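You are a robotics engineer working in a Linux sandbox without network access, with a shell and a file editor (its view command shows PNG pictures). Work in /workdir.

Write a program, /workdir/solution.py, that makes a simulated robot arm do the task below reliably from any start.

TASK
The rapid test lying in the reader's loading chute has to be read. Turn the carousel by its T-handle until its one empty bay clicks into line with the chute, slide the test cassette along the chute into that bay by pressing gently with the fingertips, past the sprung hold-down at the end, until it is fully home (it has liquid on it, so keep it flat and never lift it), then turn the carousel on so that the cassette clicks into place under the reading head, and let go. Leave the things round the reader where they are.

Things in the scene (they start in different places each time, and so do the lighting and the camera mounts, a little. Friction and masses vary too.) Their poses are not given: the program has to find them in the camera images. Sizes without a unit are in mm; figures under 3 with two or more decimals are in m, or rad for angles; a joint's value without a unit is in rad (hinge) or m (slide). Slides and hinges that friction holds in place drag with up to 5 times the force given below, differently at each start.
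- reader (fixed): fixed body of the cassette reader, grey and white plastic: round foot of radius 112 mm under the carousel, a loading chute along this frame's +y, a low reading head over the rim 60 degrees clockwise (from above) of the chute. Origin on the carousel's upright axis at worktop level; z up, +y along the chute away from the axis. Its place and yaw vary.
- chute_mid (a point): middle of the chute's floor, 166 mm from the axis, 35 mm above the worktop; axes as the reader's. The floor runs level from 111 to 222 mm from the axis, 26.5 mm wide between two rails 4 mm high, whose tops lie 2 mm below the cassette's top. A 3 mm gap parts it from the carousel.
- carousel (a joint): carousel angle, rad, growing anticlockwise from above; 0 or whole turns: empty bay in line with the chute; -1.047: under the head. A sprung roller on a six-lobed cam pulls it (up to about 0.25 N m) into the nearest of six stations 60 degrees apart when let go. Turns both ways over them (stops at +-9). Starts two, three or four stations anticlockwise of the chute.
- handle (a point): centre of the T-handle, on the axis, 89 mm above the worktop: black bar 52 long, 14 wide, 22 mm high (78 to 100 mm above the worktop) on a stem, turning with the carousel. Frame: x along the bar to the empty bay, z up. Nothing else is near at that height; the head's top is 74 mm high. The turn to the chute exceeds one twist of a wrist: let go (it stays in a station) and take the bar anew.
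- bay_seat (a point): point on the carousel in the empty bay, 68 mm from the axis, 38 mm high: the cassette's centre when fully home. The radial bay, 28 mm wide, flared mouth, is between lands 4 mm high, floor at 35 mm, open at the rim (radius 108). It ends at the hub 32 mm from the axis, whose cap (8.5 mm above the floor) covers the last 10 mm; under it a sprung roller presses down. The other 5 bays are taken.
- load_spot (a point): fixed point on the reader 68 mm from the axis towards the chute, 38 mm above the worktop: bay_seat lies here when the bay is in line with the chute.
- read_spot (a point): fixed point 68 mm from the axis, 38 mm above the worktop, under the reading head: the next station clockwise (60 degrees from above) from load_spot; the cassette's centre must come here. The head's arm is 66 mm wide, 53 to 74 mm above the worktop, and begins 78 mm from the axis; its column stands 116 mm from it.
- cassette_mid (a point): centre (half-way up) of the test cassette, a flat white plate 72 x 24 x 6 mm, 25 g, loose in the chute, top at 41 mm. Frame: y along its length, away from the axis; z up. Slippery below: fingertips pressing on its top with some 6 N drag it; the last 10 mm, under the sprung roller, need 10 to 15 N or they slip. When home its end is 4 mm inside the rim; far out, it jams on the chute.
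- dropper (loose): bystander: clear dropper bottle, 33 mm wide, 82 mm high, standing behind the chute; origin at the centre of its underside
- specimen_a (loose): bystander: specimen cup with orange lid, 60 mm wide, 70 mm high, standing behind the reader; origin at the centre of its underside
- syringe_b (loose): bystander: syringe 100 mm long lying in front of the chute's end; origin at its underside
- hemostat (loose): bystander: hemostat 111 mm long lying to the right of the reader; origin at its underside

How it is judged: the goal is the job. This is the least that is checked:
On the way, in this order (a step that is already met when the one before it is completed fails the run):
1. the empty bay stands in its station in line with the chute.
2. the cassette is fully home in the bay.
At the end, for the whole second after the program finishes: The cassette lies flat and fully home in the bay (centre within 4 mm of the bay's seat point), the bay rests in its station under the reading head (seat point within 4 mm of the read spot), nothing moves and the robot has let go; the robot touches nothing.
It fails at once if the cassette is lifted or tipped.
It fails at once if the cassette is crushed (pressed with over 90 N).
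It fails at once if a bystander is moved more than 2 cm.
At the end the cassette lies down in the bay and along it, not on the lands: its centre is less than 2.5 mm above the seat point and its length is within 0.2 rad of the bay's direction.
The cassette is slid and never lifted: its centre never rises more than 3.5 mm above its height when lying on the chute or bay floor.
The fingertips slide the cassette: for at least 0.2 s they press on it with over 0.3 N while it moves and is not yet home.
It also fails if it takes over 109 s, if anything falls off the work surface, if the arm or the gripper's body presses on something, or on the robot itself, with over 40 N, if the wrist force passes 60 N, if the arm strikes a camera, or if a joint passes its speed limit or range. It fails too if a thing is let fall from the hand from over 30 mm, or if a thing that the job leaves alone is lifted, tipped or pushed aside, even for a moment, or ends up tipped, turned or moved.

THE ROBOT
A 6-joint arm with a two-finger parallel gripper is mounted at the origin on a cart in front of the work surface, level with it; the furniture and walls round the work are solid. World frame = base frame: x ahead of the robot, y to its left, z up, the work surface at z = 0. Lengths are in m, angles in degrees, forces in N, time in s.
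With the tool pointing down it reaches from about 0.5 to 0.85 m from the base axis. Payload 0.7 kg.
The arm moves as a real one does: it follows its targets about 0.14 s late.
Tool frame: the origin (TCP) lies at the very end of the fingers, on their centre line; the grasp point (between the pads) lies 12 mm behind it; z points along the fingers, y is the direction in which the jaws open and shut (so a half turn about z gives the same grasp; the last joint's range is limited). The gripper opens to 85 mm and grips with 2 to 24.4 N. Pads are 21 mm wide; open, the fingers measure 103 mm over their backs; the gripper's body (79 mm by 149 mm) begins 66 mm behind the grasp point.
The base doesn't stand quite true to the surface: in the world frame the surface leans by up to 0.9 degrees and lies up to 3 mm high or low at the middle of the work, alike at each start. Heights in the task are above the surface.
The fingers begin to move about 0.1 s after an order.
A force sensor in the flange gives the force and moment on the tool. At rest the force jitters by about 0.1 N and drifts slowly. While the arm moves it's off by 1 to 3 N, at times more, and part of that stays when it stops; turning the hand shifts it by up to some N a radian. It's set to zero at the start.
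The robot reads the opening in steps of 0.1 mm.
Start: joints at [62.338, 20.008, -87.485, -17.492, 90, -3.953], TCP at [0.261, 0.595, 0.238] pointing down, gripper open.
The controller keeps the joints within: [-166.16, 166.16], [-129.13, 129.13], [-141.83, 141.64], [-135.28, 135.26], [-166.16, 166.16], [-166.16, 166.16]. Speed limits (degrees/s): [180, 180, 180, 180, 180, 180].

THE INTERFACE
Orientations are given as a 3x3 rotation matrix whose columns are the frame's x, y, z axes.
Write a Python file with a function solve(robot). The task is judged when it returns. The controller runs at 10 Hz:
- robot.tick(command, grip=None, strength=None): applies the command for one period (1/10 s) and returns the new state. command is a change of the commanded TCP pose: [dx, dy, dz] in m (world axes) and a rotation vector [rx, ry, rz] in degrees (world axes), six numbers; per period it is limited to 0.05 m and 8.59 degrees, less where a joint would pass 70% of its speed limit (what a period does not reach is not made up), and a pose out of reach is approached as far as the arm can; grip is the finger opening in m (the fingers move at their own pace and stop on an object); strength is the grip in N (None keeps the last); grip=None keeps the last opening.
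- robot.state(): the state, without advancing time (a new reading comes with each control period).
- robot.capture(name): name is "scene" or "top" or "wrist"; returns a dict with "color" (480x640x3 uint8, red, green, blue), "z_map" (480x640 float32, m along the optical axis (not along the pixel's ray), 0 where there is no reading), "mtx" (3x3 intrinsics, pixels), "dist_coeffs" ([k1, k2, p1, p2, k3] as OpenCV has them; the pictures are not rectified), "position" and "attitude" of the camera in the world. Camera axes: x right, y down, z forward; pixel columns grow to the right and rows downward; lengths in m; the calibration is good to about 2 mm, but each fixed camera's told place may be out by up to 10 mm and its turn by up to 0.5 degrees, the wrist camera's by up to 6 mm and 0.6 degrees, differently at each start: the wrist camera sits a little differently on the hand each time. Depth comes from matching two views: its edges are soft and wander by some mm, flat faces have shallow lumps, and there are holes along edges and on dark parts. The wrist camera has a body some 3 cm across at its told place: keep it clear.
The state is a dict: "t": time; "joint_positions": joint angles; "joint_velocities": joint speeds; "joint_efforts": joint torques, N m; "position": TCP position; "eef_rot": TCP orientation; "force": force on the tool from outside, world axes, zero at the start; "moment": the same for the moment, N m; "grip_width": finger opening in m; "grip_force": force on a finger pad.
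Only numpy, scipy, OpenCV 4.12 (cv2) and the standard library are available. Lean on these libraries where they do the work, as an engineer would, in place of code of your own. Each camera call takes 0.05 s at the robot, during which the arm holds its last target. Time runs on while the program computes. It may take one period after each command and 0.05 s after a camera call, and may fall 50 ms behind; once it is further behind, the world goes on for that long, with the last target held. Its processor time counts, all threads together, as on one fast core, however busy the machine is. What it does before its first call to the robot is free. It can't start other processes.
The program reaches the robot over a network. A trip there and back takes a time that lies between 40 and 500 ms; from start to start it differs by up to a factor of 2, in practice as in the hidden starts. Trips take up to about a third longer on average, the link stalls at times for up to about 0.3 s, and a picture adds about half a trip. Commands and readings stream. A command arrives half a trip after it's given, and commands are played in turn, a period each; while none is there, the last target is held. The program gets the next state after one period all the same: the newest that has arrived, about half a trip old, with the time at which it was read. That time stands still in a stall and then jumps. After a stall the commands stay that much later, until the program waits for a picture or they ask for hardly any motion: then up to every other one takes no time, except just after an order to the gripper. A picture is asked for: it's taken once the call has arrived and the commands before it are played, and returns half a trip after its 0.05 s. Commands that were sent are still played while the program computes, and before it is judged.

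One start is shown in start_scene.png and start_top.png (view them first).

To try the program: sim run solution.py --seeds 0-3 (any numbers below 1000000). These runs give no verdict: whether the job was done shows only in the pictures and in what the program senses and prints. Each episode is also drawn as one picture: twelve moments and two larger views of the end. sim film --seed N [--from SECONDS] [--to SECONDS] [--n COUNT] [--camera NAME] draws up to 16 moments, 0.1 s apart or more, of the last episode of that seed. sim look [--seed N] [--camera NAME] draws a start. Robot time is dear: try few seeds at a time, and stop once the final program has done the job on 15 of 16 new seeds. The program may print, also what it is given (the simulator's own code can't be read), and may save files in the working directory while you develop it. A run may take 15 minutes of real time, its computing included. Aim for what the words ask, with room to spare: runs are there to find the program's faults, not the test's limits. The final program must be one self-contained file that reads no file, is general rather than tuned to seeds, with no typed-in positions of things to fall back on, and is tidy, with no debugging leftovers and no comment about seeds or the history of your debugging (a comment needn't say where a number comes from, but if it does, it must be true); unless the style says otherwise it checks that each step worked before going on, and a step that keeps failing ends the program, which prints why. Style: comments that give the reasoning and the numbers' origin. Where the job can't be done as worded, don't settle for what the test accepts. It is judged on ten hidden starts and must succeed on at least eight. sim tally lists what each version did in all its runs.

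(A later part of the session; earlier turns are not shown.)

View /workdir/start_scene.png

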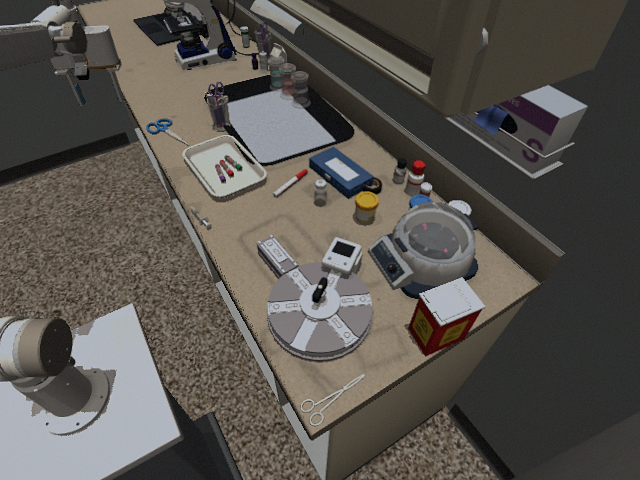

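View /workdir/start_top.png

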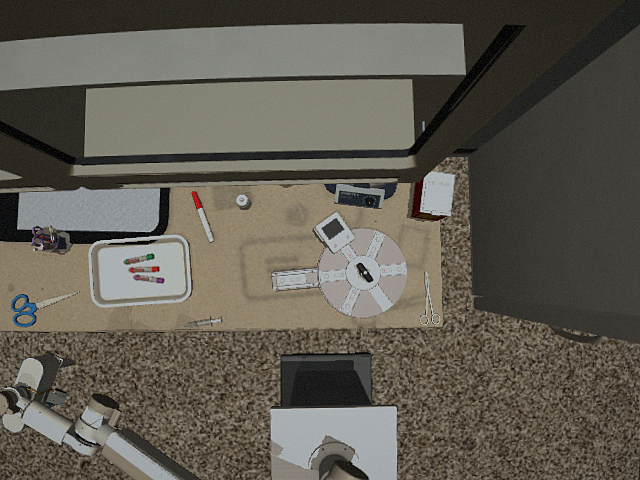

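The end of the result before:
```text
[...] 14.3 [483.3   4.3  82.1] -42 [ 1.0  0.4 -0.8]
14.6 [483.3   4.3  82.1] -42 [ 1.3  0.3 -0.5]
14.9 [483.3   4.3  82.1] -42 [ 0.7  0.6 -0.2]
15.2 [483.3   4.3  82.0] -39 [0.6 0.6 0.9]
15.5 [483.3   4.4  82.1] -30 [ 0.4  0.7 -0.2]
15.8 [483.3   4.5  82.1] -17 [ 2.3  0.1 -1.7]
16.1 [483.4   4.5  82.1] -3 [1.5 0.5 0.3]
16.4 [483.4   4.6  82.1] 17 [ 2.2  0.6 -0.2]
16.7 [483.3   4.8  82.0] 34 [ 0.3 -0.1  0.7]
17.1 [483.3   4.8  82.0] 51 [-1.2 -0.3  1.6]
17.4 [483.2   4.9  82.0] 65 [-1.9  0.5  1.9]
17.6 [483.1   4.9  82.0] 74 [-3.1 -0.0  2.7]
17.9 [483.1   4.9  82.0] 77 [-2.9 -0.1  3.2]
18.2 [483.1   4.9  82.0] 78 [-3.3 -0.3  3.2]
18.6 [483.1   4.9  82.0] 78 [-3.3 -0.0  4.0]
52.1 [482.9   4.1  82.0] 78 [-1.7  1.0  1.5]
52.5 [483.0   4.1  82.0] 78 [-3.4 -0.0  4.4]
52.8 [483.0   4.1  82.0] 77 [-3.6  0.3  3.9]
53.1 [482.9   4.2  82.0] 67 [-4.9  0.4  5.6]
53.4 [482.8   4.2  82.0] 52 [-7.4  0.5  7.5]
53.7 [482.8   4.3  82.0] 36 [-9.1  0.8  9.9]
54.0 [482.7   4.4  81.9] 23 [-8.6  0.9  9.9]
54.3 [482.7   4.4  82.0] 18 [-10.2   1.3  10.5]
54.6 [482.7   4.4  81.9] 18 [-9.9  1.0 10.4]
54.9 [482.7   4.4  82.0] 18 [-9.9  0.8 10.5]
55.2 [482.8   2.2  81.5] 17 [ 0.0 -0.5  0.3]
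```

```bash
cd /workdir; grep -v 'DBG' dev/main.py > solution.py; python3 -m py_compile solution.py; cat solution.py; awk 'length>105' solution.py
```

```text
"""Load the rapid test into the carousel reader and turn it under the reading head.

The top camera finds the reader roughly. The wrist camera then measures it from three sides, which
also cancels the error of the camera's mount. The carousel is turned by its handle and the cassette
is dragged by the closed fingertips under force control; every step is checked in a new picture.

Lengths are in m, forces in N, angles in degrees. Points in a horizontal plane are complex numbers.
"""
from dataclasses import dataclass

import cv2
import numpy as np
from scipy.spatial.transform import Rotation

# The reader, from the task's description (heights above the worktop, radii from the axis).
FLOOR_Z, LAND_Z, TOP_Z = 0.035, 0.039, 0.041  # bay floor, lands, top of a cassette
EMPTY_BELOW = (FLOOR_Z + TOP_Z) / 2  # a bay that is lower than this holds no cassette
BAR_BOTTOM_Z, BAR_WIDTH = 0.078, 0.014
SEAT_R = 0.068
ROLLER_LENGTH = 0.010  # the stretch before home where the hold-down drags
STATION = 60.0
# Measured in wrist pictures: the dark ring round a cassette's sample well and its distance from
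# the cassette's centre. The rings are the sharpest marks on the carousel and show in shadow too.
RING_RADIUS = 0.0055
WELL_OFFSET = 0.022
WELL_R = SEAT_R + WELL_OFFSET

PERIOD = 0.1
WRIST_RANGE = 155.0  # the last joint stops at 166
MIN_REACH = 0.42  # here the elbow is still some 7 degrees short of its stop
LOOK_Z, LOOK_BACK = 0.185, 0.045  # from here the whole carousel shows ahead of the fingers
CLEAR_Z = 0.125  # 25 mm over the handle, the reader's highest part
GRASP_Z = BAR_BOTTOM_Z + 0.003  # the pads cover nearly all of the bar's height
OPEN = 0.045  # 15 mm to spare at each side of the bar
GRIP = 24.0  # over 21 mm pads this holds about 0.5 N m, twice the cam's pull
ALIGNED = 1.0  # 1.9 mm at the rim, within the 2 mm that a cassette has to spare at each side
HOME = 0.0012  # under a third of the 4 mm allowed, but well above the picture's scatter
PRESS_OFFSET = 0.003  # from the cassette's centre: the 21 mm pads then stay off the sample well
DRAG_FORCE, SEAT_FORCE = 7.0, 15.0  # the task's 6 N plus a margin; its upper figure for the roller
TRIES = 3


class Failure(Exception):
    """A step did not work and cannot be repaired."""


def unit(angle):
    return np.exp(1j * np.radians(angle))


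def bearing(point):
    return np.degrees(np.angle(point))


def wrap(angle, period=360.0):
    return (angle + period / 2) % period - period / 2


def flat(points):
    return points[..., 0] + 1j * points[..., 1]


# ---------------------------------------------------------------------------------- perception

def point_cloud(shot):
    """World points of every other pixel that has a depth reading."""
    depth = shot["z_map"][::2, ::2]
    rows, cols = np.nonzero(depth > 0)
    pixels = 2 * np.stack([cols, rows], axis=1).astype(np.float32)
    rays = cv2.undistortPoints(pixels[:, None], shot["mtx"], shot["dist_coeffs"])[:, 0]
    points = np.column_stack([rays, np.ones(len(rays))]) * depth[rows, cols, None]
    return points @ shot["attitude"].T + shot["position"]


def find_reader(points):
    """Axis and chute direction to a few mm and degrees, from the reader's outline in depth.

    The carousel is the only disc at its height with a drop all round it, and the chute is the only
    narrow strip at that height that leaves the disc.
    """
    cell, size, corner = 0.006, 200, 0.1 - 0.6j  # a grid over all that the arm can reach ahead
    near_worktop = np.abs(points[:, 2]) < 0.025  # a fixed camera's error in height is below this
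    if near_worktop.sum() < 500:
        raise Failure("the worktop is not in the picture")
    height = points[:, 2] - np.median(points[near_worktop, 2])
    place = flat(points)
    vote = np.where(np.abs(height - LAND_Z) < 0.014, 1.0, np.where(height < 0.018, -1.0, 0.0))

    index = (place - corner) / cell
    bins = dict(bins=size, range=[(0, size), (0, size)])
    grid = (np.histogram2d(index.real, index.imag, weights=vote, **bins)[0]
            / np.maximum(np.histogram2d(index.real, index.imag, **bins)[0], 1))
    radius = cell * np.hypot(*np.mgrid[-23:24, -23:24])
    inside, outside = (radius > 0.05) & (radius < 0.108), (radius > 0.108) & (radius < 0.135)
    score = cv2.filter2D(grid, -1, inside / inside.sum() - outside / outside.sum())
    i, j = np.unravel_index(np.argmax(score), score.shape)
    if score[i, j] < 0.7:  # of 2 for a free-standing disc in full view
        raise Failure("no carousel found in the picture")
    axis = corner + cell * complex(i + 0.5, j + 0.5)

    around = (np.abs(place - axis) > 0.125) & (np.abs(place - axis) < 0.215)
    offsets, vote = place[around] - axis, vote[around]

    def strip_score(angle):
        local = offsets / unit(angle)
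        side = np.where(local.real > 0, np.abs(local.imag), 1.0)
        return vote[side < 0.02].sum() - 0.5 * vote[(side > 0.024) & (side < 0.044)].sum()

    return axis, float(max(np.arange(-180, 180, 2), key=strip_score))


def fit_plane(offsets, heights):
    """Height at offset 0 and slope (complex) of the plane through most of the points."""
    design = np.column_stack([np.ones(len(heights)), offsets.real, offsets.imag])
    plane = np.array([np.median(heights), 0.0, 0.0])
    for band in (0.008, 0.004, 0.002):
        keep = np.abs(heights - design @ plane) < band
        if keep.sum() < 200:
            raise Failure("too little of the carousel's top is in the picture")
        plane = np.linalg.lstsq(design[keep], heights[keep], rcond=None)[0]
    return plane[0], complex(plane[1], plane[2])


def find_wells(shot, axis, level, slope):
    """Centres of the sample wells within 0.23 m of the axis, on the plane of the cassettes' tops."""
    step, half = 0.0006, 384
    # The picture is resampled as if seen from straight above, so all rings look alike.
    along = np.arange(-half, half + 1, dtype=np.float32) * step
    to_world = np.array([[1, 0, axis.real], [0, 1, axis.imag], [slope.real, slope.imag, level]])
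    to_world[:, 2] -= shot["position"]
    to_grid = np.array([[step, 0, along[0]], [0, step, along[0]], [0, 0, 1]])
    to_camera = shot["attitude"].T @ to_world @ to_grid
    maps = cv2.initUndistortRectifyMap(shot["mtx"], shot["dist_coeffs"], np.linalg.inv(to_camera),
                                       np.eye(3), (len(along), len(along)), cv2.CV_32FC1)
    grey = cv2.cvtColor(shot["color"], cv2.COLOR_RGB2GRAY).astype(np.float32)
    view = np.log(cv2.remap(grey, *maps, cv2.INTER_LINEAR) + 5)
    # A black-hat of the log brightness keeps thin dark lines and drops shadows and their edges.
    lines = cv2.morphologyEx(view, cv2.MORPH_BLACKHAT, np.ones((7, 7), np.uint8))
    radius = step * np.hypot(*np.mgrid[-14:15, -14:15])
    ring = np.exp(-0.5 * ((radius - RING_RADIUS) / 0.0007) ** 2).astype(np.float32)
    match = cv2.matchTemplate(np.minimum(lines, 0.5) + 1e-3 * view, ring, cv2.TM_CCOEFF_NORMED)
    peaks = (match > 0.55) & (match == cv2.dilate(match, np.ones((15, 15), np.uint8)))
    wells = []
    for row, col in np.argwhere(peaks[1:-1, 1:-1]) + 1:
        weights = match[row - 1:row + 2, col - 1:col + 2]
        weights = weights - weights.min()
        shift = (weights * (np.arange(-1, 2) + 1j * np.arange(-1, 2)[:, None])).sum() / weights.sum()
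        wells.append(axis + complex(along[col + 14], along[row + 14]) + step * shift)
    return np.array(wells, dtype=complex)


def fit_carousel(wells, axis):
    """Axis, direction of one bay, and scale, from the wells of the cassettes in the bays."""
    # The given axis is rough: take the place near it that has most wells at the right distance.
    shifts = np.arange(-0.035, 0.035, 0.001)
    trials = (axis + shifts + 1j * shifts[:, None]).ravel()
    errors = np.minimum(np.abs(np.abs(wells - trials[:, None]) - WELL_R), 0.003)
    best = np.argmin(errors.sum(axis=1))
    axis, wells = trials[best], wells[errors[best] < 0.003]
    while len(wells) >= 3:
        angles = bearing(wells - axis)
        phase = bearing(unit(6 * angles).sum()) / 6
        model = WELL_R * unit(STATION * np.round((angles - phase) / STATION))
        design = np.column_stack([np.ones(len(wells)), model])
        fit = np.linalg.lstsq(design, wells, rcond=None)[0]
        misfit = np.abs(design @ fit - wells)
        if misfit.max() < 0.001:
            return fit[0], bearing(fit[1]), abs(fit[1])
        wells = np.delete(wells, np.argmax(misfit))
    raise Failure("fewer than three cassettes recognised on the carousel")


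@dataclass
class Survey:
    """One wrist picture, evaluated. Offsets are from the axis, so the mount's error drops out."""
    axis: complex
    level: float  # world height of the lands at the axis
    slope: complex
    phase: float  # direction of one of the bays
    wells: np.ndarray  # offsets of the sample wells
    offsets: np.ndarray  # offsets of the depth points
    heights: np.ndarray  # their heights above the worktop

    def bay_near(self, direction):
        return direction + wrap(self.phase - direction, STATION)

    def bay_height(self, direction):
        """Height of the open stretch of a bay between the hub's cap and the reading head."""
        local = self.offsets / unit(direction)
        patch = (np.abs(local.real - 0.066) < 0.018) & (np.abs(local.imag) < 0.007)
        patch &= np.abs(self.heights - LAND_Z) < 0.012  # not the head, the handle or a finger
        return np.median(self.heights[patch]) if patch.sum() >= 10 else np.nan

    def empty_bays(self):
        bays = self.phase + STATION * np.arange(6)
        return [bay for bay in bays if self.bay_height(bay) < EMPTY_BELOW]

    def chute_direction(self, rough):
        """The chute's centre line: half-way between the outer edges of its rails."""
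        local = self.offsets / unit(rough)
        top = (np.abs(self.heights - LAND_Z) < 0.004) & (np.abs(local.imag) < 0.045)
        middles = []
        for start in np.arange(0.12, 0.21, 0.01):
            side = local.imag[top & (np.abs(local.real - start - 0.005) < 0.005)]
            if len(side) >= 20:
                middles.append(complex(start + 0.005, np.percentile(side, [5, 95]).mean()))
        if len(middles) < 5:
            raise Failure("the chute is not in the picture")
        return rough + np.median(bearing(np.array(middles)))

    def cassette_on(self, direction):
        """Centre of the outermost cassette on this line: x out from the axis, y to the side."""
        local = self.wells / unit(direction)
        local = local[(np.abs(local.imag) < 0.006) & (local.real > WELL_R - 0.006)]
        if not len(local):
            raise Failure("the cassette is not to be seen in the chute or the bay")
        return local[np.argmax(local.real)] - WELL_OFFSET


def survey(shot, axis):
    """Evaluate a wrist picture, given the carousel's axis to within 35 mm."""
    points = point_cloud(shot)
    place, z = flat(points), points[:, 2]
    deck = (np.abs(np.abs(place - axis) - 0.075) < 0.025) & (np.abs(z - LAND_Z) < 0.02)
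    level, slope = fit_plane(place[deck] - axis, z[deck])
    wells = find_wells(shot, axis, level + TOP_Z - LAND_Z, slope)
    axis, phase, scale = fit_carousel(wells, axis)
    # Now that the bays are known, fit the plane again to the lands alone.
    offsets = place - axis
    lands = (np.abs(np.abs(offsets) - 0.075) < 0.025) & (np.abs(z - level) < 0.01)
    lands[lands] = np.abs(wrap(bearing(offsets[lands]) - phase, STATION)) > 19
    level, slope = fit_plane(offsets[lands], z[lands])
    heights = z - level - (offsets * slope.conjugate()).real + LAND_Z
    return Survey(axis, level, slope, phase, (wells - axis) / scale, offsets, heights)


# -------------------------------------------------------------------------------------- motion

def pointing_down(yaw):
    """Tool orientation with the fingers down and the tool's x (the camera's side) at this yaw."""
    return Rotation.from_euler("xz", [180, yaw], degrees=True)


class Arm:
    """Keeps track of the commanded pose, since the controller only takes changes of it."""

    def __init__(self, robot):
        self.robot = robot
        self.state = robot.state()
        self.lean = Rotation.identity()  # from the world's upright to the reader's
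        self.position = self.state["position"].copy()
        self.yaw = bearing(flat(self.state["eef_rot"][:, 0]))
        self.rotation = pointing_down(self.yaw)

    def adopt_pose(self):
        """At rest and touching nothing, the arm stands on its target: take that as the command."""
        self.position = self.state["position"].copy()
        self.rotation = Rotation.from_matrix(self.state["eef_rot"])

    def step(self, position=None, yaw=None, **gripper):
        position = self.position if position is None else position
        self.yaw = self.yaw if yaw is None else yaw
        rotation = self.lean * pointing_down(self.yaw)
        change = [*(position - self.position), *(rotation * self.rotation.inv()).as_rotvec(degrees=True)]
        self.position, self.rotation = position, rotation
        self.state = self.robot.tick(change, **gripper)
        return self.state

    def move(self, position=None, yaw=None, speed=0.15, turn_speed=55.0, **gripper):
        """Straight move with a soft start and stop; the peak speed is 1.5 times the given mean."""
        start, start_yaw = self.position, self.yaw
        way = np.zeros(3) if position is None else position - start
        turn = 0.0 if yaw is None else yaw - start_yaw
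        periods = int(np.ceil(max(np.linalg.norm(way) / speed, abs(turn) / turn_speed, 0.5) / PERIOD))
        for share in np.arange(1, periods + 1) / periods:
            share = share * share * (3 - 2 * share)
            self.step(start + share * way, start_yaw + share * turn, **gripper)
            gripper = {}

    def wait(self, seconds, **gripper):
        for _ in range(round(seconds / PERIOD)):
            self.step(**gripper)
            gripper = {}

    def settle(self, tolerance=0.0015):
        """Wait until the readings show the free arm on its target."""
        for _ in range(40):
            turn = (Rotation.from_matrix(self.state["eef_rot"]) * self.rotation.inv()).magnitude()
            if np.linalg.norm(self.state["position"] - self.position) < tolerance and np.degrees(turn) < 0.5:
                return
            self.step()
        raise Failure("the arm does not reach its target")

    def rest_force(self):
        """The force sensor's offset just now; it shifts by several N whenever the hand turns."""
        return np.mean([self.step()["force"] for _ in range(4)], axis=0)

    def fingers(self, opening):
        """Open or close the fingers, and return the opening at which they stop."""
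        before = self.state["grip_width"]
        widths = [self.step(grip=opening, strength=GRIP)["grip_width"]]
        for _ in range(30):
            widths.append(self.step()["grip_width"])
            holding = self.state["grip_force"] > GRIP / 2 and opening < before
            if len(widths) > 3 and np.ptp(widths[-3:]) < 0.0003 and (holding or abs(widths[-1] - opening) < 0.002):
                break
        return widths[-1]

    def wrist_fits(self, yaw):
        """With the tool pointing down, the last joint stands at the first joint's angle less the yaw."""
        return abs(self.state["joint_positions"][0] - yaw) < WRIST_RANGE


# ---------------------------------------------------------------------------------------- task

class Job:
    def __init__(self, robot):
        self.robot = robot
        self.arm = Arm(robot)
        self.axis, self.chute = find_reader(point_cloud(robot.capture("top")))
        self.level = LAND_Z
        self.view = None  # the latest survey

    def report(self, text):
        print(f"{self.arm.state['t']:5.1f} s: {text}")

    def spot(self, offset, height):
        """World position of a point given by its offset from the axis and height over the worktop."""
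        origin = np.array([self.axis.real, self.axis.imag, self.level])
        return origin + self.arm.lean.apply([offset.real, offset.imag, height - LAND_Z])

    def look(self, yaw):
        """Survey the reader with the camera on the side given by the yaw."""
        place = self.spot(-LOOK_BACK * unit(yaw), LOOK_Z)
        place[:2] *= max(1.0, MIN_REACH / np.linalg.norm(place[:2]))
        self.arm.move(place, yaw, speed=0.2, grip=OPEN)
        for tries_left in reversed(range(TRIES)):
            self.arm.wait(0.6)  # the picture itself waits for the commands before it
            try:
                self.view = survey(self.robot.capture("wrist"), self.axis)
                return self.view
            except Failure:
                if not tries_left:
                    raise
                # A little way off, the hand's shadow and the fingers fall elsewhere.
                self.arm.move(self.arm.position + [0.01, 0.01, 0.0])

    def measure_reader(self):
        """Find the axis, the lean and the chute exactly; return the empty bay and the cassette."""
        yaws = self.chute - np.array([0.0, 90.0, 180.0])
        views = [self.look(yaw) for yaw in yaws]
        self.arm.wait(0.3)
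        self.arm.adopt_pose()  # the first reading was not the first target: the arm sags at the start
        # The reader lies alike in all three pictures, so the mount's error is the same vector in
        # the tool's frame each time: measured = true + error * unit(yaw).
        design = np.column_stack([np.ones(len(yaws)), unit(yaws)])
        measured = np.array([[view.axis, view.slope] for view in views])
        fit = np.linalg.lstsq(design, measured, rcond=None)[0]
        if np.abs(design @ fit - measured)[:, 0].max() > 0.002:
            raise Failure("the three views disagree about the carousel's axis")
        self.axis, slope = fit[0]
        self.level = np.mean([view.level for view in views])
        self.arm.lean = Rotation.from_rotvec([slope.imag, -slope.real, 0.0])
        side_view = views[1]  # the one that shows the whole chute
        self.chute = side_view.chute_direction(self.chute)
        empty = side_view.empty_bays()
        if len(empty) != 1:
            raise Failure(f"expected one empty bay, saw {len(empty)}")
        return empty[0], side_view.cassette_on(self.chute)

    def twist(self, bay, turn):
        """Take the handle, turn it as far towards `turn` as the wrist allows, and let go.

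        Returns the angle turned. The bar points along the bay, and can be taken from either end.
        """
        arm = self.arm
        # Half a turn may go either way round, or else be done in two parts.
        sign = np.sign(turn)
        for angle in [turn] if abs(turn) < 150 else [turn, turn - sign * 360, turn - sign * STATION]:
            grasps = [yaw for yaw in (wrap(bay), wrap(bay + 180))
                      if arm.wrist_fits(yaw) and arm.wrist_fits(yaw + angle)]
            if grasps:
                break
        else:
            raise Failure("the wrist cannot make the turn")
        yaw = min(grasps, key=lambda grasp: abs(grasp - arm.yaw))

        arm.move(self.spot(0j, CLEAR_Z), yaw, grip=OPEN)
        arm.settle(0.003)
        arm.move(self.spot(0j, GRASP_Z), speed=0.06)
        arm.settle()
        width = arm.fingers(0.0)
        if abs(width - BAR_WIDTH) < 0.003:
            arm.move(yaw=yaw + angle, turn_speed=40.0)
            arm.wait(0.8)  # for the arm to catch up against the carousel's drag
        else:
            self.report(f"missed the handle: the fingers stopped at {width * 1000:.1f} mm")
            angle = 0.0
        if arm.fingers(OPEN) < OPEN - 0.005:
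            raise Failure("the fingers do not let go of the handle")
        arm.move(self.spot(0j, CLEAR_Z), speed=0.08)
        return angle

    def turn_bay(self, bay, target):
        """Turn the bay that points at `bay` until it rests at `target`, and return where it is.

        Friction can hold the carousel some degrees short of a station, so the hand turns it all
        the way and a picture checks where it stayed.
        """
        for _ in range(TRIES + 1):
            bay += self.twist(bay, wrap(target - bay))
            bay = self.look(self.arm.yaw).bay_near(bay)
            self.report(f"bay is {wrap(bay - target):+.2f} degrees from its target")
            if abs(wrap(bay - target)) < ALIGNED:
                return bay
        raise Failure("the carousel does not stay at the station")

    def slide(self, cassette, seat_force):
        """Press on the cassette (centre in the chute's frame) and drag it to the end of the bay.

        The wrist gives way by about 1 mm per N, so the press is set by aiming below the cassette's
        top, and progress is read from where the fingertips are, not from where they are sent.
        """
        arm = self.arm
        # Frame for the slide: x out along the chute, y sideways, z up, from the foot of the axis.
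        axes = (arm.lean * Rotation.from_euler("z", self.chute, degrees=True)).as_matrix().T
        origin = self.spot(0j, 0.0)

        aim = np.array([cassette.real + PRESS_OFFSET, cassette.imag, CLEAR_Z])
        arm.move(origin + aim @ axes, self.chute, grip=0.0)
        aim[2] = TOP_Z + 0.009  # the camera's height may be out by 6 mm
        arm.move(origin + aim @ axes, speed=0.08)
        arm.settle()
        zero = arm.rest_force()

        def advance():
            state = arm.step(origin + aim @ axes)
            return axes @ (state["position"] - origin), axes @ (state["force"] - zero)

        tip, force = advance()
        while force[2] < 2.0:
            if tip[2] < TOP_Z - 0.009 or aim[2] < TOP_Z - 0.018:
                raise Failure("the fingertips did not meet the cassette")
            aim[2] -= 0.0004
            tip, force = advance()

        # As the wrist bends under the press, the fingertips swing away from the robot's base by
        # about as much as the aim sinks. Aiming back by that much keeps the cassette off the rails.
        towards_base = axes[:2] @ (-origin / np.linalg.norm(origin))
        sinking = np.array([*(0.9 * towards_base), -1.0])
        top = tip[2]
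        aim[2] = top
        aim += 0.003 * sinking

        home = SEAT_R + PRESS_OFFSET
        for _ in range(300):
            seating = tip[0] < home + ROLLER_LENGTH + 0.015  # early, as the readings come late
            press = seat_force if seating else DRAG_FORCE
            # The gains are low because a reading can be most of a second behind its command.
            aim += np.clip(0.00004 * (press - force[2]), -0.0004, 0.0004) * sinking
            aim[1] -= 0.05 * (tip[1] - force[1] / 2000)
            if force[2] > 0.75 * press:
                aim[0] -= 0.0007 if seating else 0.0015
            tip, force = advance()
            # The hub stops the cassette; the fingertips then slip a little, or just push harder.
            if tip[0] < home - 0.004 or force[0] > 0.8 * seat_force or aim[0] < home - 0.035:
                break
        # Ease off the push and the press together, so that the fingertips neither skid nor pull.
        # The wrist unbends ahead of the aim, towards the base, so the aim ends a little beyond.
        arm.move(origin + [*(tip[:2] - 0.003 * towards_base), top + 0.003] @ axes, speed=0.015)
        arm.move(origin + [tip[0], tip[1], CLEAR_Z] @ axes, speed=0.1)

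    def load_cassette(self, cassette):
        """Slide the cassette home, pressing harder if the fingertips slipped; return the bay."""
        for attempt in range(TRIES):
            self.slide(cassette, SEAT_FORCE + 4.0 * attempt)
            view = self.look(self.chute - 90)
            bay, cassette = view.bay_near(self.chute), view.cassette_on(self.chute)
            self.report(f"cassette is {(cassette.real - SEAT_R) * 1000:+.1f} mm from home")
            if cassette.real - SEAT_R < HOME:
                if not abs(view.bay_height(bay) - TOP_Z) < 0.0015:
                    raise Failure("the cassette does not lie flat in the bay")
                return bay
            if abs(wrap(bay - self.chute)) > ALIGNED:  # the push has turned the carousel
                self.turn_bay(bay, self.chute)
        raise Failure("the cassette does not go fully home")

    def run(self):
        bay, cassette = self.measure_reader()
        bay = self.turn_bay(bay, self.chute)
        if not self.view.bay_height(bay) < EMPTY_BELOW:
            raise Failure("the bay at the chute is not the empty one")
        bay = self.load_cassette(cassette)
        bay = self.turn_bay(bay, self.chute - STATION)
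        if not self.view.bay_height(bay) > EMPTY_BELOW:
            raise Failure("no cassette is to be seen under the reading head")
        self.report("done: the cassette is home and under the reading head")


def solve(robot):
    try:
        Job(robot).run()
    except Failure as failure:
        print("stopped:", failure)
            if np.linalg.norm(self.state["position"] - self.position) < tolerance and np.degrees(turn) < 0.5:
            if len(widths) > 3 and np.ptp(widths[-3:]) < 0.0003 and (holding or abs(widths[-1] - opening) < 0.002):
```

```bash
cd /workdir; python3 - <<'E'
s=open('solution.py').read()
def rep(a,b):
    global s
    assert a in s,a
    s=s.replace(a,b)
rep('''            if np.linalg.norm(self.state["position"] - self.position) < tolerance and np.degrees(turn) < 0.5:
''','''            distance = np.linalg.norm(self.state["position"] - self.position)
            if distance < tolerance and np.degrees(turn) < 0.5:
''')
rep('''            if len(widths) > 3 and np.ptp(widths[-3:]) < 0.0003 and (holding or abs(widths[-1] - opening) < 0.002):
''','''            still = len(widths) > 3 and np.ptp(widths[-3:]) < 0.0003
            if still and (holding or abs(widths[-1] - opening) < 0.002):
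''')
rep('''    def wait(self, seconds, **gripper):
        for _ in range(round(seconds / PERIOD)):
            self.step(**gripper)
            gripper = {}
''','''    def wait(self, seconds):
        for _ in range(round(seconds / PERIOD)):
            self.step()
''')
rep('''    # Now that the bays are known, fit the plane again to the lands alone.
''','''    # Now that the bays are known, fit the plane again to the lands alone: between the hub and the
    # rim (50 to 100 mm out), where a 28 mm bay spreads to at most 16 degrees each side.
''')
rep('''        for start in np.arange(0.12, 0.21, 0.01):
''','''        for start in np.arange(0.12, 0.21, 0.01):  # in slices, as the edges wander in depth
''')
rep('''        while force[2] < 2.0:
''','''        while force[2] < 2.0:  # at 4 mm/s, so that a late reading adds only a few N
''')
rep('''            aim[1] -= 0.05 * (tip[1] - force[1] / 2000)
            if force[2] > 0.75 * press:
''','''            # Steer for the centre line, and give way to a rail by 0.5 mm per N.
            aim[1] -= 0.05 * (tip[1] - 0.0005 * force[1])
            if force[2] > 0.75 * press:  # drag only once the press is enough to hold
''')
rep("to a few mm and degrees, from","to some 2 cm and a few degrees, from")
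rep("the chute exactly; return","the chute finely; return")
open('solution.py','w').write(s)
t=s.replace("    if score[i, j] < 0.7:","    sc=score.copy(); sc[max(i-15,0):i+15,max(j-15,0):j+15]=-9; COARSE.append((score[i,j],sc.max()))\n    if score[i, j] < 0.7:")
t=t.replace("match > 0.55","match > 0.3").replace("        weights = match[row","        PK.append(match[row,col])\n        if match[row,col]<.55: continue\n        weights = match[row")+"\nCOARSE=[];PK=[]\n"
open('dev/probe.py','w').write(t)
E
cd dev; cat > mg.py <<'E'
import probe,pickle,glob,numpy as np
np.set_printoptions(suppress=True,linewidth=200,precision=2)
for f in sorted(glob.glob('logs/*')):
    log,caps,rows=pickle.load(open(f,'rb'))
    a,c=probe.find_reader(probe.point_cloud(caps[0][1])); out=[]
    for n,sh,s in caps[1:]:
        probe.PK.clear(); v=probe.survey(sh,a); p=np.array(probe.PK)
        out.append('%d:%.2f/%.2f'%(len(v.wells),p[p>.55].min(),p[p<.55].max() if (p<.55).any() else 0))
    print(np.array(probe.COARSE[-1]),'%.0f'%(abs(a-v.axis)*1e3),*out)
E
python3 mg.py
```

```text
[1.56 0.33] 9 4:0.93/0.46 5:0.88/0.49 5:0.93/0.51 4:0.95/0.49 5:0.94/0.45 5:0.94/0.48
[1.43 0.32] 12 4:0.75/0.46 5:0.84/0.51 5:0.75/0.49 4:0.87/0.50 5:0.86/0.50 5:0.80/0.49
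[1.53 0.35] 13 4:0.93/0.46 5:0.93/0.47 5:0.93/0.48 4:0.92/0.52 5:0.93/0.46 5:0.92/0.49
[1.5 0.3] 9 4:0.90/0.47 6:0.59/0.49 5:0.87/0.50 4:0.92/0.53 6:0.56/0.49 5:0.92/0.50
[1.5  0.38] 12 4:0.92/0.48 5:0.91/0.48 5:0.86/0.47 4:0.93/0.47 5:0.93/0.48 5:0.92/0.48
[1.46 0.33] 0 4:0.92/0.48 5:0.89/0.46 5:0.89/0.53 4:0.91/0.47 5:0.92/0.48 5:0.88/0.47
[1.42 0.4 ] 4 4:0.85/0.48 5:0.88/0.47 5:0.91/0.53 4:0.87/0.49 5:0.89/0.52 5:0.88/0.52
[1.49 0.33] 2 4:0.85/0.50 5:0.86/0.54 5:0.89/0.50 5:0.89/0.46 5:0.87/0.51 5:0.73/0.52
[1.53 0.39] 6 4:0.91/0.51 5:0.78/0.46 5:0.92/0.48 4:0.92/0.50 5:0.93/0.46 5:0.92/0.49
[1.42 0.4 ] 4 4:0.84/0.48 5:0.87/0.49 5:0.91/0.55 4:0.90/0.48 4:0.88/0.50 5:0.90/0.48 5:0.89/0.48 5:0.88/0.50
[1.46 0.33] 6 4:0.92/0.47 5:0.90/0.45 5:0.92/0.53 4:0.93/0.50 4:0.93/0.49 5:0.91/0.47 5:0.93/0.48 5:0.90/0.49
```

```bash
cd /workdir; python3 - <<'E'
s=open('solution.py').read()
a=s.index('    peaks = (match > 0.55)'); b=s.index('def fit_carousel')
s=s[:a]+'''    peaks = (match > 0.5) & (match == cv2.dilate(match, np.ones((15, 15), np.uint8)))
    on_ring = np.abs(radius - RING_RADIUS) < 0.001
    sector = np.floor(bearing(np.arange(-14, 15) + 1j * np.arange(-14, 15)[:, None]) / 30) % 12
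    wells = []
    for row, col in np.argwhere(peaks[1:-1, 1:-1]) + 1:
        # The end of a result window matches fairly well too, but only a well is dark all round.
        patch = lines[row:row + 29, col:col + 29]
        darkness = np.sort([patch[on_ring & (sector == k)].mean() for k in range(12)])
        if darkness[1] < 0.5 * np.median(darkness):
            continue
        weights = match[row - 1:row + 2, col - 1:col + 2]
        weights = weights - weights.min()
        shift = (weights * (np.arange(-1, 2) + 1j * np.arange(-1, 2)[:, None])).sum() / weights.sum()
        wells.append(axis + complex(along[col + 14], along[row + 14]) + step * shift)
    return np.array(wells, dtype=complex)


'''+s[b:]
open('dev/cand.py','w').write(s)
t=s.replace("match > 0.5)","match > 0.4)").replace("        if darkness[1] <","        PK.append((match[row,col],darkness[0]/np.median(darkness),darkness[1]/np.median(darkness),np.median(darkness),abs(complex(along[col+14],along[row+14]))))\n        if match[row,col]<.65: continue\n        if darkness[1] <")+"\nPK=[]\n"
open('dev/probe.py','w').write(t)
E
cd dev; cat > mg2.py <<'E'
import probe,pickle,glob,numpy as np
np.set_printoptions(suppress=True,linewidth=200,precision=2)
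for f in sorted(glob.glob('logs/*')):
    log,caps,rows=pickle.load(open(f,'rb'))
    a,c=probe.find_reader(probe.point_cloud(caps[0][1]))
    for n,sh,s in caps[1:]: probe.survey(sh,a)
p=np.array(probe.PK); T=p[p[:,0]>.65];F=p[p[:,0]<=.65]
print(len(T),len(F));print(T[np.argsort(T[:,2])[:6]]);print(T[np.argsort(T[:,0])[:6]]);print();print(F[np.argsort(-F[:,2])[:10]]);print(F[np.argsort(-F[:,0])[:10]])
E
python3 mg2.py
```

```text
327 1436
[[0.73 0.09 0.18 0.19 0.09]
 [0.78 0.13 0.26 0.22 0.09]
 [0.86 0.31 0.41 0.22 0.09]
 [0.87 0.25 0.42 0.17 0.09]
 [0.86 0.12 0.44 0.27 0.19]
 [0.89 0.4  0.45 0.35 0.09]]
[[0.73 0.09 0.18 0.19 0.09]
 [0.75 0.72 0.74 0.2  0.08]
 [0.75 0.78 0.81 0.19 0.1 ]
 [0.78 0.13 0.26 0.22 0.09]
 [0.8  0.43 0.72 0.26 0.09]
 [0.84 0.75 0.77 0.25 0.08]]

[[0.44 0.66 0.87 0.16 0.21]
 [0.42 0.09 0.85 0.02 0.14]
 [0.41 0.34 0.84 0.02 0.15]
 [0.42 0.32 0.84 0.02 0.13]
 [0.4  0.7  0.83 0.02 0.19]
 [0.41 0.49 0.83 0.02 0.19]
 [0.44 0.79 0.82 0.15 0.25]
 [0.44 0.22 0.81 0.01 0.15]
 [0.41 0.52 0.81 0.15 0.28]
 [0.41 0.8  0.81 0.15 0.26]]
[[0.59 0.04 0.05 0.17 0.25]
 [0.56 0.09 0.11 0.13 0.25]
 [0.55 0.21 0.44 0.02 0.12]
 [0.54 0.41 0.62 0.03 0.2 ]
 [0.53 0.26 0.36 0.23 0.24]
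 [0.53 0.28 0.3  0.02 0.12]
 [0.53 0.38 0.46 0.25 0.24]
 [0.53 0.23 0.32 0.23 0.24]
 [0.52 0.22 0.31 0.02 0.22]
 [0.52 0.28 0.34 0.02 0.18]]
```

```bash
cd /workdir; python3 - <<'E'
s=open('solution.py').read()
def rep(a,b):
    global s
    assert a in s,a
    s=s.replace(a,b)
rep("    peaks = (match > 0.55)","    # In wrist pictures wells match above 0.7, even across a shadow's edge, and other marks below 0.6.\n    peaks = (match > 0.63)")
rep('''    def cassette_on(self, direction):
        """Centre of the outermost cassette on this line: x out from the axis, y to the side."""
        local = self.wells / unit(direction)
        local = local[(np.abs(local.imag) < 0.006) & (local.real > WELL_R - 0.006)]
        if not len(local):
            raise Failure("the cassette is not to be seen in the chute or the bay")
        return local[np.argmax(local.real)] - WELL_OFFSET
''','''    def cassette_on(self, direction, beyond):
        """Centre of the cassette on this line, past a radius: x out from the axis, y to the side."""
        centres = self.wells / unit(direction) - WELL_OFFSET
        centres = centres[(np.abs(centres.imag) < 0.006) & (centres.real > beyond)
                          & (centres.real + WELL_OFFSET < CHUTE_END_R)]
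        if len(centres) != 1:
            raise Failure(f"expected one cassette on the chute's line, saw {len(centres)}")
        return centres[0]
''')
rep("SEAT_R = 0.068\n","SEAT_R, RIM_R, CHUTE_END_R = 0.068, 0.108, 0.222\n")
rep("(radius < 0.108), (radius > 0.108)","(radius < RIM_R), (radius > RIM_R)")
rep('''    def look(self, yaw):
        """Survey the reader with the camera on the side given by the yaw."""''','''    def look(self, yaw, read=lambda view: view):
        """Survey the reader with the camera on the side given by the yaw; return what `read` finds."""''')
rep("                return self.view\n","                return read(self.view)\n")
rep('''        yaws = self.chute - np.array([0.0, 90.0, 180.0])
        views = [self.look(yaw) for yaw in yaws]
''','''        def read_side(view):
            chute, empty = view.chute_direction(self.chute), view.empty_bays()
            if len(empty) != 1:
                raise Failure(f"expected one empty bay, saw {len(empty)}")
            return view, chute, empty[0], view.cassette_on(chute, RIM_R)

        yaws = self.chute - np.array([0.0, 90.0, 180.0])
        first = self.look(yaws[0])
        side, self.chute, bay, cassette = self.look(yaws[1], read_side)  # it shows the whole chute
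        views = [first, side, self.look(yaws[2])]
''')
a=s.index("        side_view = views[1]"); b=s.index("    def twist")
s=s[:a]+"        return bay, cassette\n\n"+s[b:]
rep('''            view = self.look(self.chute - 90)
            bay, cassette = view.bay_near(self.chute), view.cassette_on(self.chute)
''','''            cassette = self.look(self.chute - 90, lambda view: view.cassette_on(self.chute, SEAT_R - 0.005))
            bay = self.view.bay_near(self.chute)
''')
rep("if not abs(view.bay_height(bay) - TOP_Z)","if not abs(self.view.bay_height(bay) - TOP_Z)")
open('solution.py','w').write(s)
E
sim run solution.py --seeds 100-107
```

```text
seed 100: ran (60.39 s)
  peaks (forces smoothed over 0.04 s; joint_speed as a share of its limit): {'wrist_N': 17.75, 'joint_speed': 0.47}
  printed:
     21.5 s: bay is +0.04 degrees from its target
     49.2 s: cassette is +0.1 mm from home
     58.6 s: bay is +0.17 degrees from its target
     58.6 s: done: the cassette is home and under the reading head
seed 101: ran (58.34 s)
  peaks (forces smoothed over 0.04 s; joint_speed as a share of its limit): {'wrist_N': 16.39, 'joint_speed': 0.47}
  printed:
     21.1 s: bay is +0.33 degrees from its target
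     47.1 s: cassette is +0.1 mm from home
     56.5 s: bay is +0.32 degrees from its target
     56.5 s: done: the cassette is home and under the reading head
seed 102: ran (58.46 s, 0.06 s of it while the program computed)
  peaks (forces smoothed over 0.04 s; joint_speed as a share of its limit): {'wrist_N': 17.19, 'joint_speed': 0.48}
  printed:
     21.3 s: bay is +0.50 degrees from its target
     47.0 s: cassette is +0.0 mm from home
     56.7 s: bay is +0.56 degrees from its target
     56.7 s: done: the cassette is home and under the reading head
seed 103: ran (55.96 s)
  peaks (forces smoothed over 0.04 s; joint_speed as a share of its limit): {'wrist_N': 17.13, 'joint_speed': 0.47}
  printed:
     21.0 s: bay is +0.33 degrees from its target
     44.7 s: cassette is +0.1 mm from home
     54.2 s: bay is +0.29 degrees from its target
     54.2 s: done: the cassette is home and under the reading head
seed 104: ran (62.51 s)
  peaks (forces smoothed over 0.04 s; joint_speed as a share of its limit): {'wrist_N': 18.92, 'joint_speed': 0.47}
  printed:
     23.5 s: bay is +0.26 degrees from its target
     51.2 s: cassette is +0.1 mm from home
     60.8 s: bay is +0.21 degrees from its target
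     60.8 s: done: the cassette is home and under the reading head
seed 105: ran (61.42 s)
  peaks (forces smoothed over 0.04 s; joint_speed as a share of its limit): {'wrist_N': 17.02, 'joint_speed': 0.49}
  printed:
     22.4 s: bay is +0.55 degrees from its target
     49.7 s: cassette is +0.1 mm from home
     59.5 s: bay is +0.71 degrees from its target
     59.5 s: done: the cassette is home and under the reading head
seed 106: ran (56.68 s)
  peaks (forces smoothed over 0.04 s; joint_speed as a share of its limit): {'wrist_N': 18.84, 'joint_speed': 0.47}
  printed:
     21.3 s: bay is +0.09 degrees from its target
     45.7 s: cassette is +0.0 mm from home
     55.0 s: bay is +0.33 degrees from its target
     55.0 s: done: the cassette is home and under the reading head
seed 107: ran (59.53 s)
  peaks (forces smoothed over 0.04 s; joint_speed as a share of its limit): {'wrist_N': 18.38, 'joint_speed': 0.47}
  printed:
     21.9 s: bay is +0.40 degrees from its target
     48.1 s: cassette is +0.0 mm from home
     57.8 s: bay is +0.34 degrees from its target
     57.8 s: done: the cassette is home and under the reading head
seed 100 drawn, picture: /workdir/pics/film_25_100.png
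seed 101 drawn, picture: /workdir/pics/film_25_101.png
seed 102 drawn, picture: /workdir/pics/film_25_102.png
seed 103 drawn, picture: /workdir/pics/film_25_103.png
seed 104 drawn, picture: /workdir/pics/film_25_104.png
seed 105 drawn, picture: /workdir/pics/film_25_105.png
seed 106 drawn, picture: /workdir/pics/film_25_106.png
seed 107 drawn, picture: /workdir/pics/film_25_107.png
8 run
```

```bash
cd /workdir; sim run solution.py --seeds 108-115 | grep -v picture; sim film --seed 105 --from 28 --to 48 --n 12 --camera wrist; sim tally; ls pics | tail -30
```

View /workdir/pics/film_25_105.png

```text
seed 108: ran (56.93 s)
  peaks (forces smoothed over 0.04 s; joint_speed as a share of its limit): {'wrist_N': 17.05, 'joint_speed': 0.47}
  printed:
     20.9 s: bay is +0.06 degrees from its target
     45.7 s: cassette is +0.1 mm from home
     55.1 s: bay is +0.28 degrees from its target
     55.1 s: done: the cassette is home and under the reading head
seed 109: ran (61.53 s)
  peaks (forces smoothed over 0.04 s; joint_speed as a share of its limit): {'wrist_N': 18.99, 'joint_speed': 0.47}
  printed:
     23.5 s: bay is +0.06 degrees from its target
     50.4 s: cassette is -0.0 mm from home
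     59.9 s: bay is +0.06 degrees from its target
     59.9 s: done: the cassette is home and under the reading head
seed 110: ran (62.12 s)
  peaks (forces smoothed over 0.04 s; joint_speed as a share of its limit): {'wrist_N': 17.77, 'joint_speed': 0.48}
  printed:
     22.1 s: bay is +0.15 degrees from its target
     50.4 s: cassette is +0.1 mm from home
     60.3 s: bay is +0.24 degrees from its target
     60.3 s: done: the cassette is home and under the reading head
seed 111: ran (58.66 s)
  peaks (forces smoothed over 0.04 s; joint_speed as a share of its limit): {'wrist_N': 19.71, 'joint_speed': 0.47}
  printed:
     21.0 s: bay is +0.48 degrees from its target
     47.5 s: cassette is +0.0 mm from home
     57.0 s: bay is +0.58 degrees from its target
     57.0 s: done: the cassette is home and under the reading head
seed 112: ran (57.83 s)
  peaks (forces smoothed over 0.04 s; joint_speed as a share of its limit): {'wrist_N': 17.37, 'joint_speed': 0.47}
  printed:
     21.8 s: bay is +0.32 degrees from its target
     46.3 s: cassette is +0.1 mm from home
     56.0 s: bay is +0.49 degrees from its target
     56.0 s: done: the cassette is home and under the reading head
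seed 113: ran (60.45 s)
  peaks (forces smoothed over 0.04 s; joint_speed as a share of its limit): {'wrist_N': 17.73, 'joint_speed': 0.47}
  printed:
     21.9 s: bay is +0.17 degrees from its target
     48.5 s: cassette is -0.1 mm from home
     58.6 s: bay is +0.16 degrees from its target
     58.6 s: done: the cassette is home and under the reading head
seed 114: ran (56.63 s)
  peaks (forces smoothed over 0.04 s; joint_speed as a share of its limit): {'wrist_N': 19.73, 'joint_speed': 0.48}
  printed:
     21.0 s: bay is -0.03 degrees from its target
     45.0 s: cassette is -0.1 mm from home
     54.8 s: bay is +0.37 degrees from its target
     54.8 s: done: the cassette is home and under the reading head
seed 115: ran (69.67 s)
  peaks (forces smoothed over 0.04 s; joint_speed as a share of its limit): {'wrist_N': 18.59, 'joint_speed': 0.47}
  printed:
     21.0 s: bay is -3.02 degrees from its target
     28.1 s: bay is -0.18 degrees from its target
     51.6 s: cassette is +0.0 mm from home
     60.9 s: bay is +2.41 degrees from its target
     68.0 s: bay is +0.51 degrees from its target
     68.0 s: done: the cassette is home and under the reading head
8 run
picture: /workdir/pics/part_0_105.png
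version 1, dev/cap.py: 4 runs, on seeds 0-3; peak wrist force 0 N, highest fall 0 mm, largest shift of a thing to be left alone 0 mm
version 2, dev/p1.py: 1 runs, on seeds 0; peak wrist force 1 N, highest fall 0 mm, largest shift of a thing to be left alone 0 mm
version 3, x.py: 1 runs, on seeds 0; peak wrist force 12 N, highest fall 0 mm, largest shift of a thing to be left alone 0 mm
version 4, x.py: 1 runs, on seeds 0; peak wrist force 16 N, highest fall 0 mm, largest shift of a thing to be left alone 0 mm
version 5, x.py: 4 runs, on seeds 1-4; peak wrist force 20 N, highest fall 0 mm, largest shift of a thing to be left alone 0 mm
version 6, x.py: 4 runs, on seeds 5-8; peak wrist force 20 N, highest fall 0 mm, largest shift of a thing to be left alone 0 mm
version 7, xf.py: 2 runs, on seeds 5,7; peak wrist force 23 N, highest fall 0 mm, largest shift of a thing to be left alone 0 mm
version 8, solution.py as it stands: 16 runs, on seeds 100-115; peak wrist force 20 N, highest fall 0 mm, largest shift of a thing to be left alone 0 mm
film_25_100.png
film_25_101.png
film_25_102.png
film_25_103.png
film_25_104.png
film_25_105.png
film_25_106.png
film_25_107.png
film_33_108.png
film_33_109.png
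film_33_110.png
film_33_111.png
film_33_112.png
film_33_113.png
film_33_114.png
film_33_115.png
film_5_0.png
look_1.png
look_2.png
look_3.png
part_0_105.png
```

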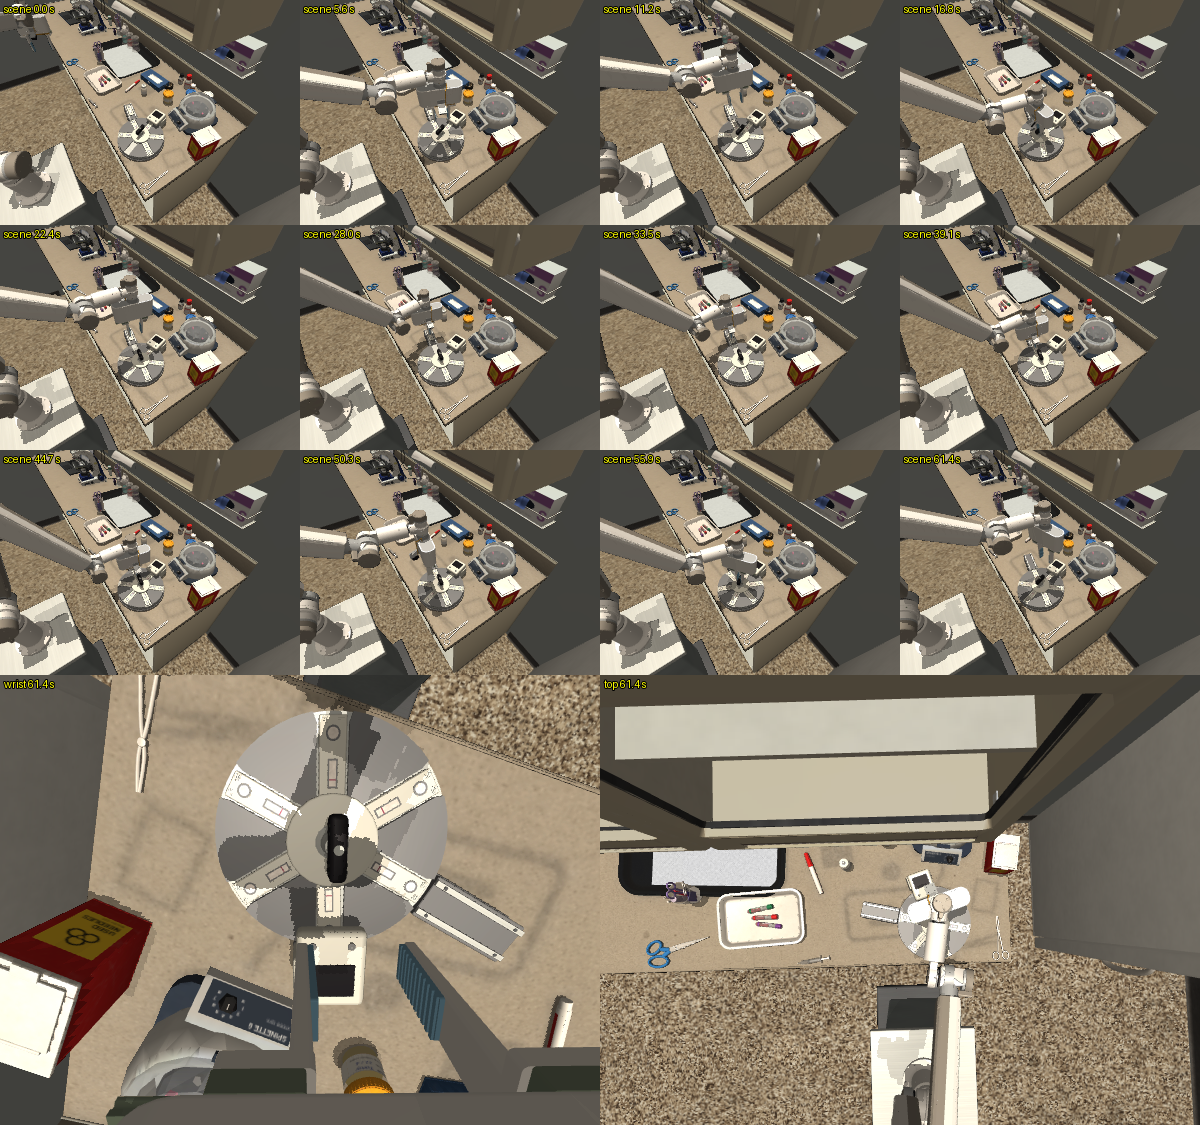

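View /workdir/pics/part_0_105.png

View /workdir/pics/film_33_115.png

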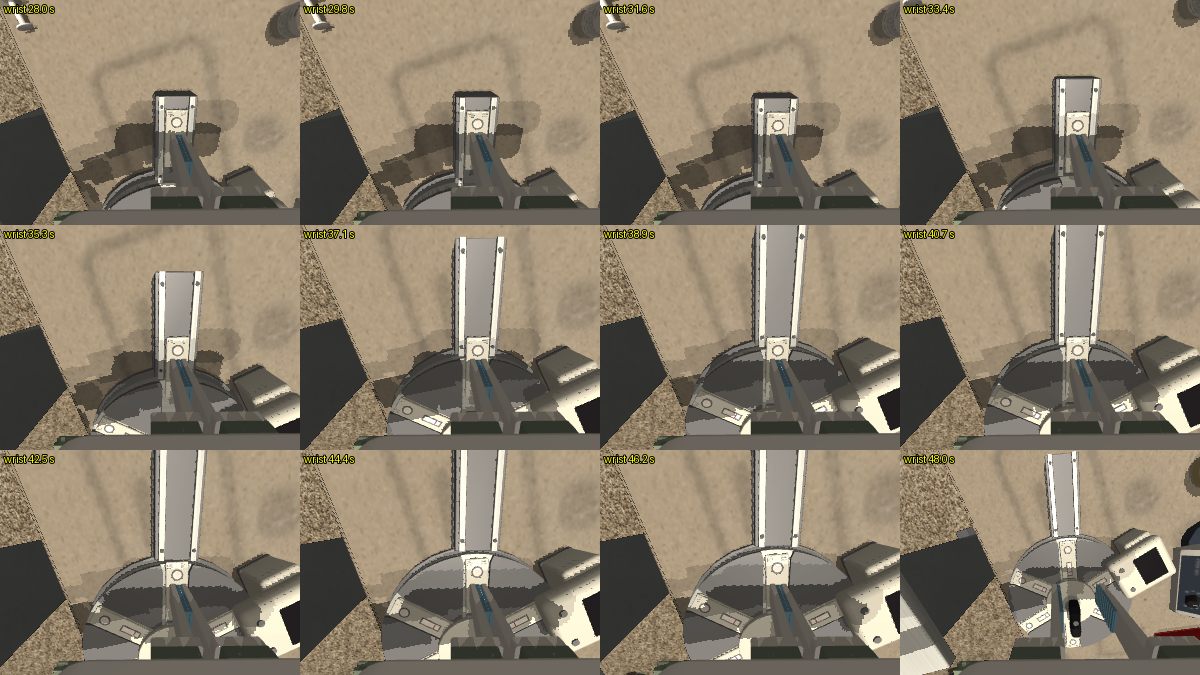

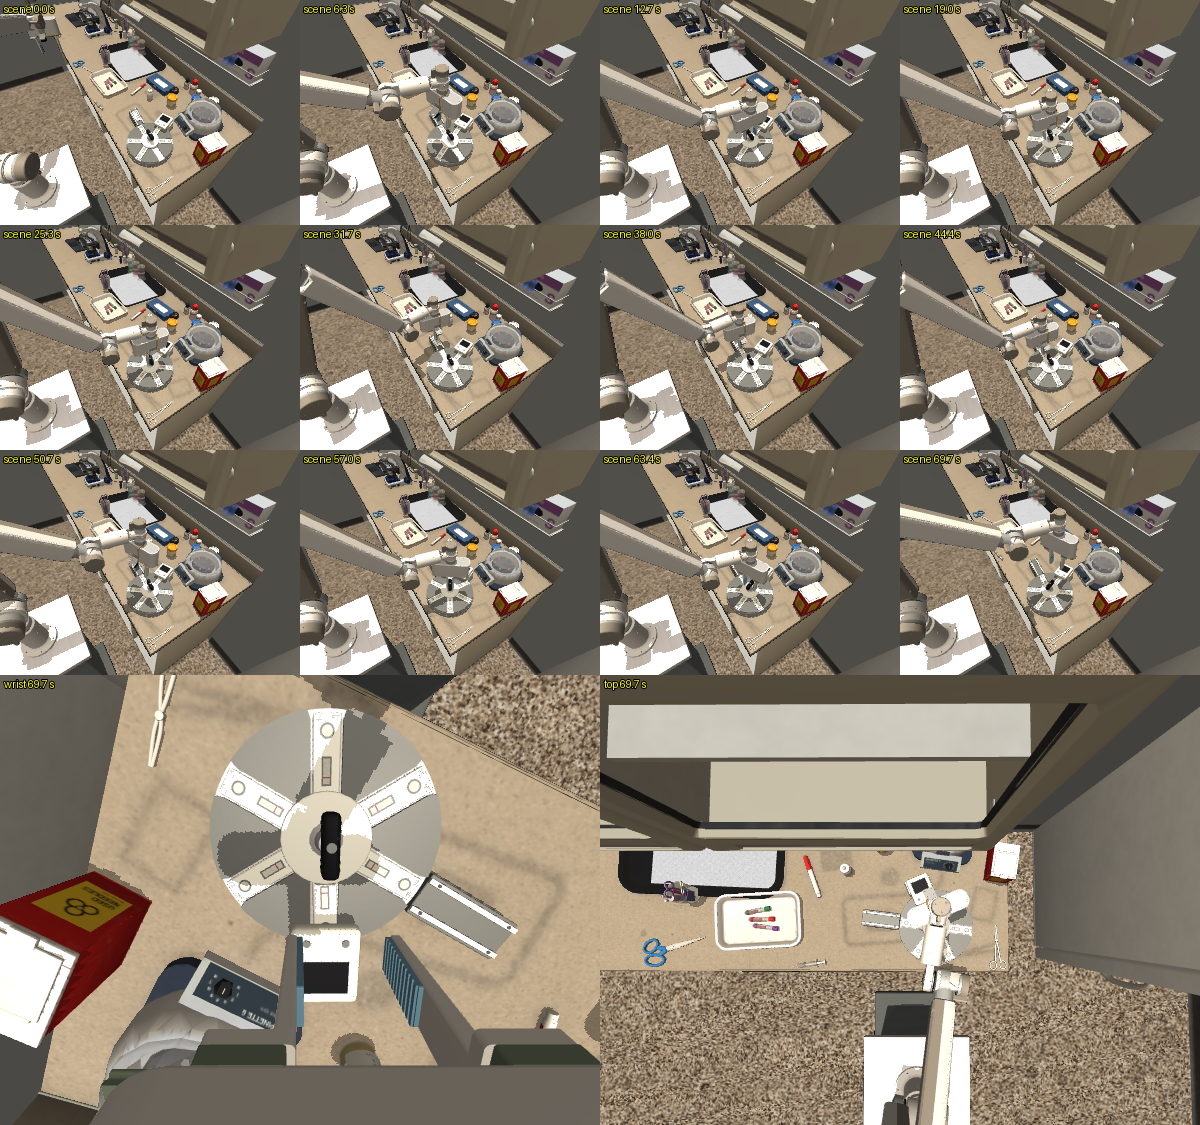

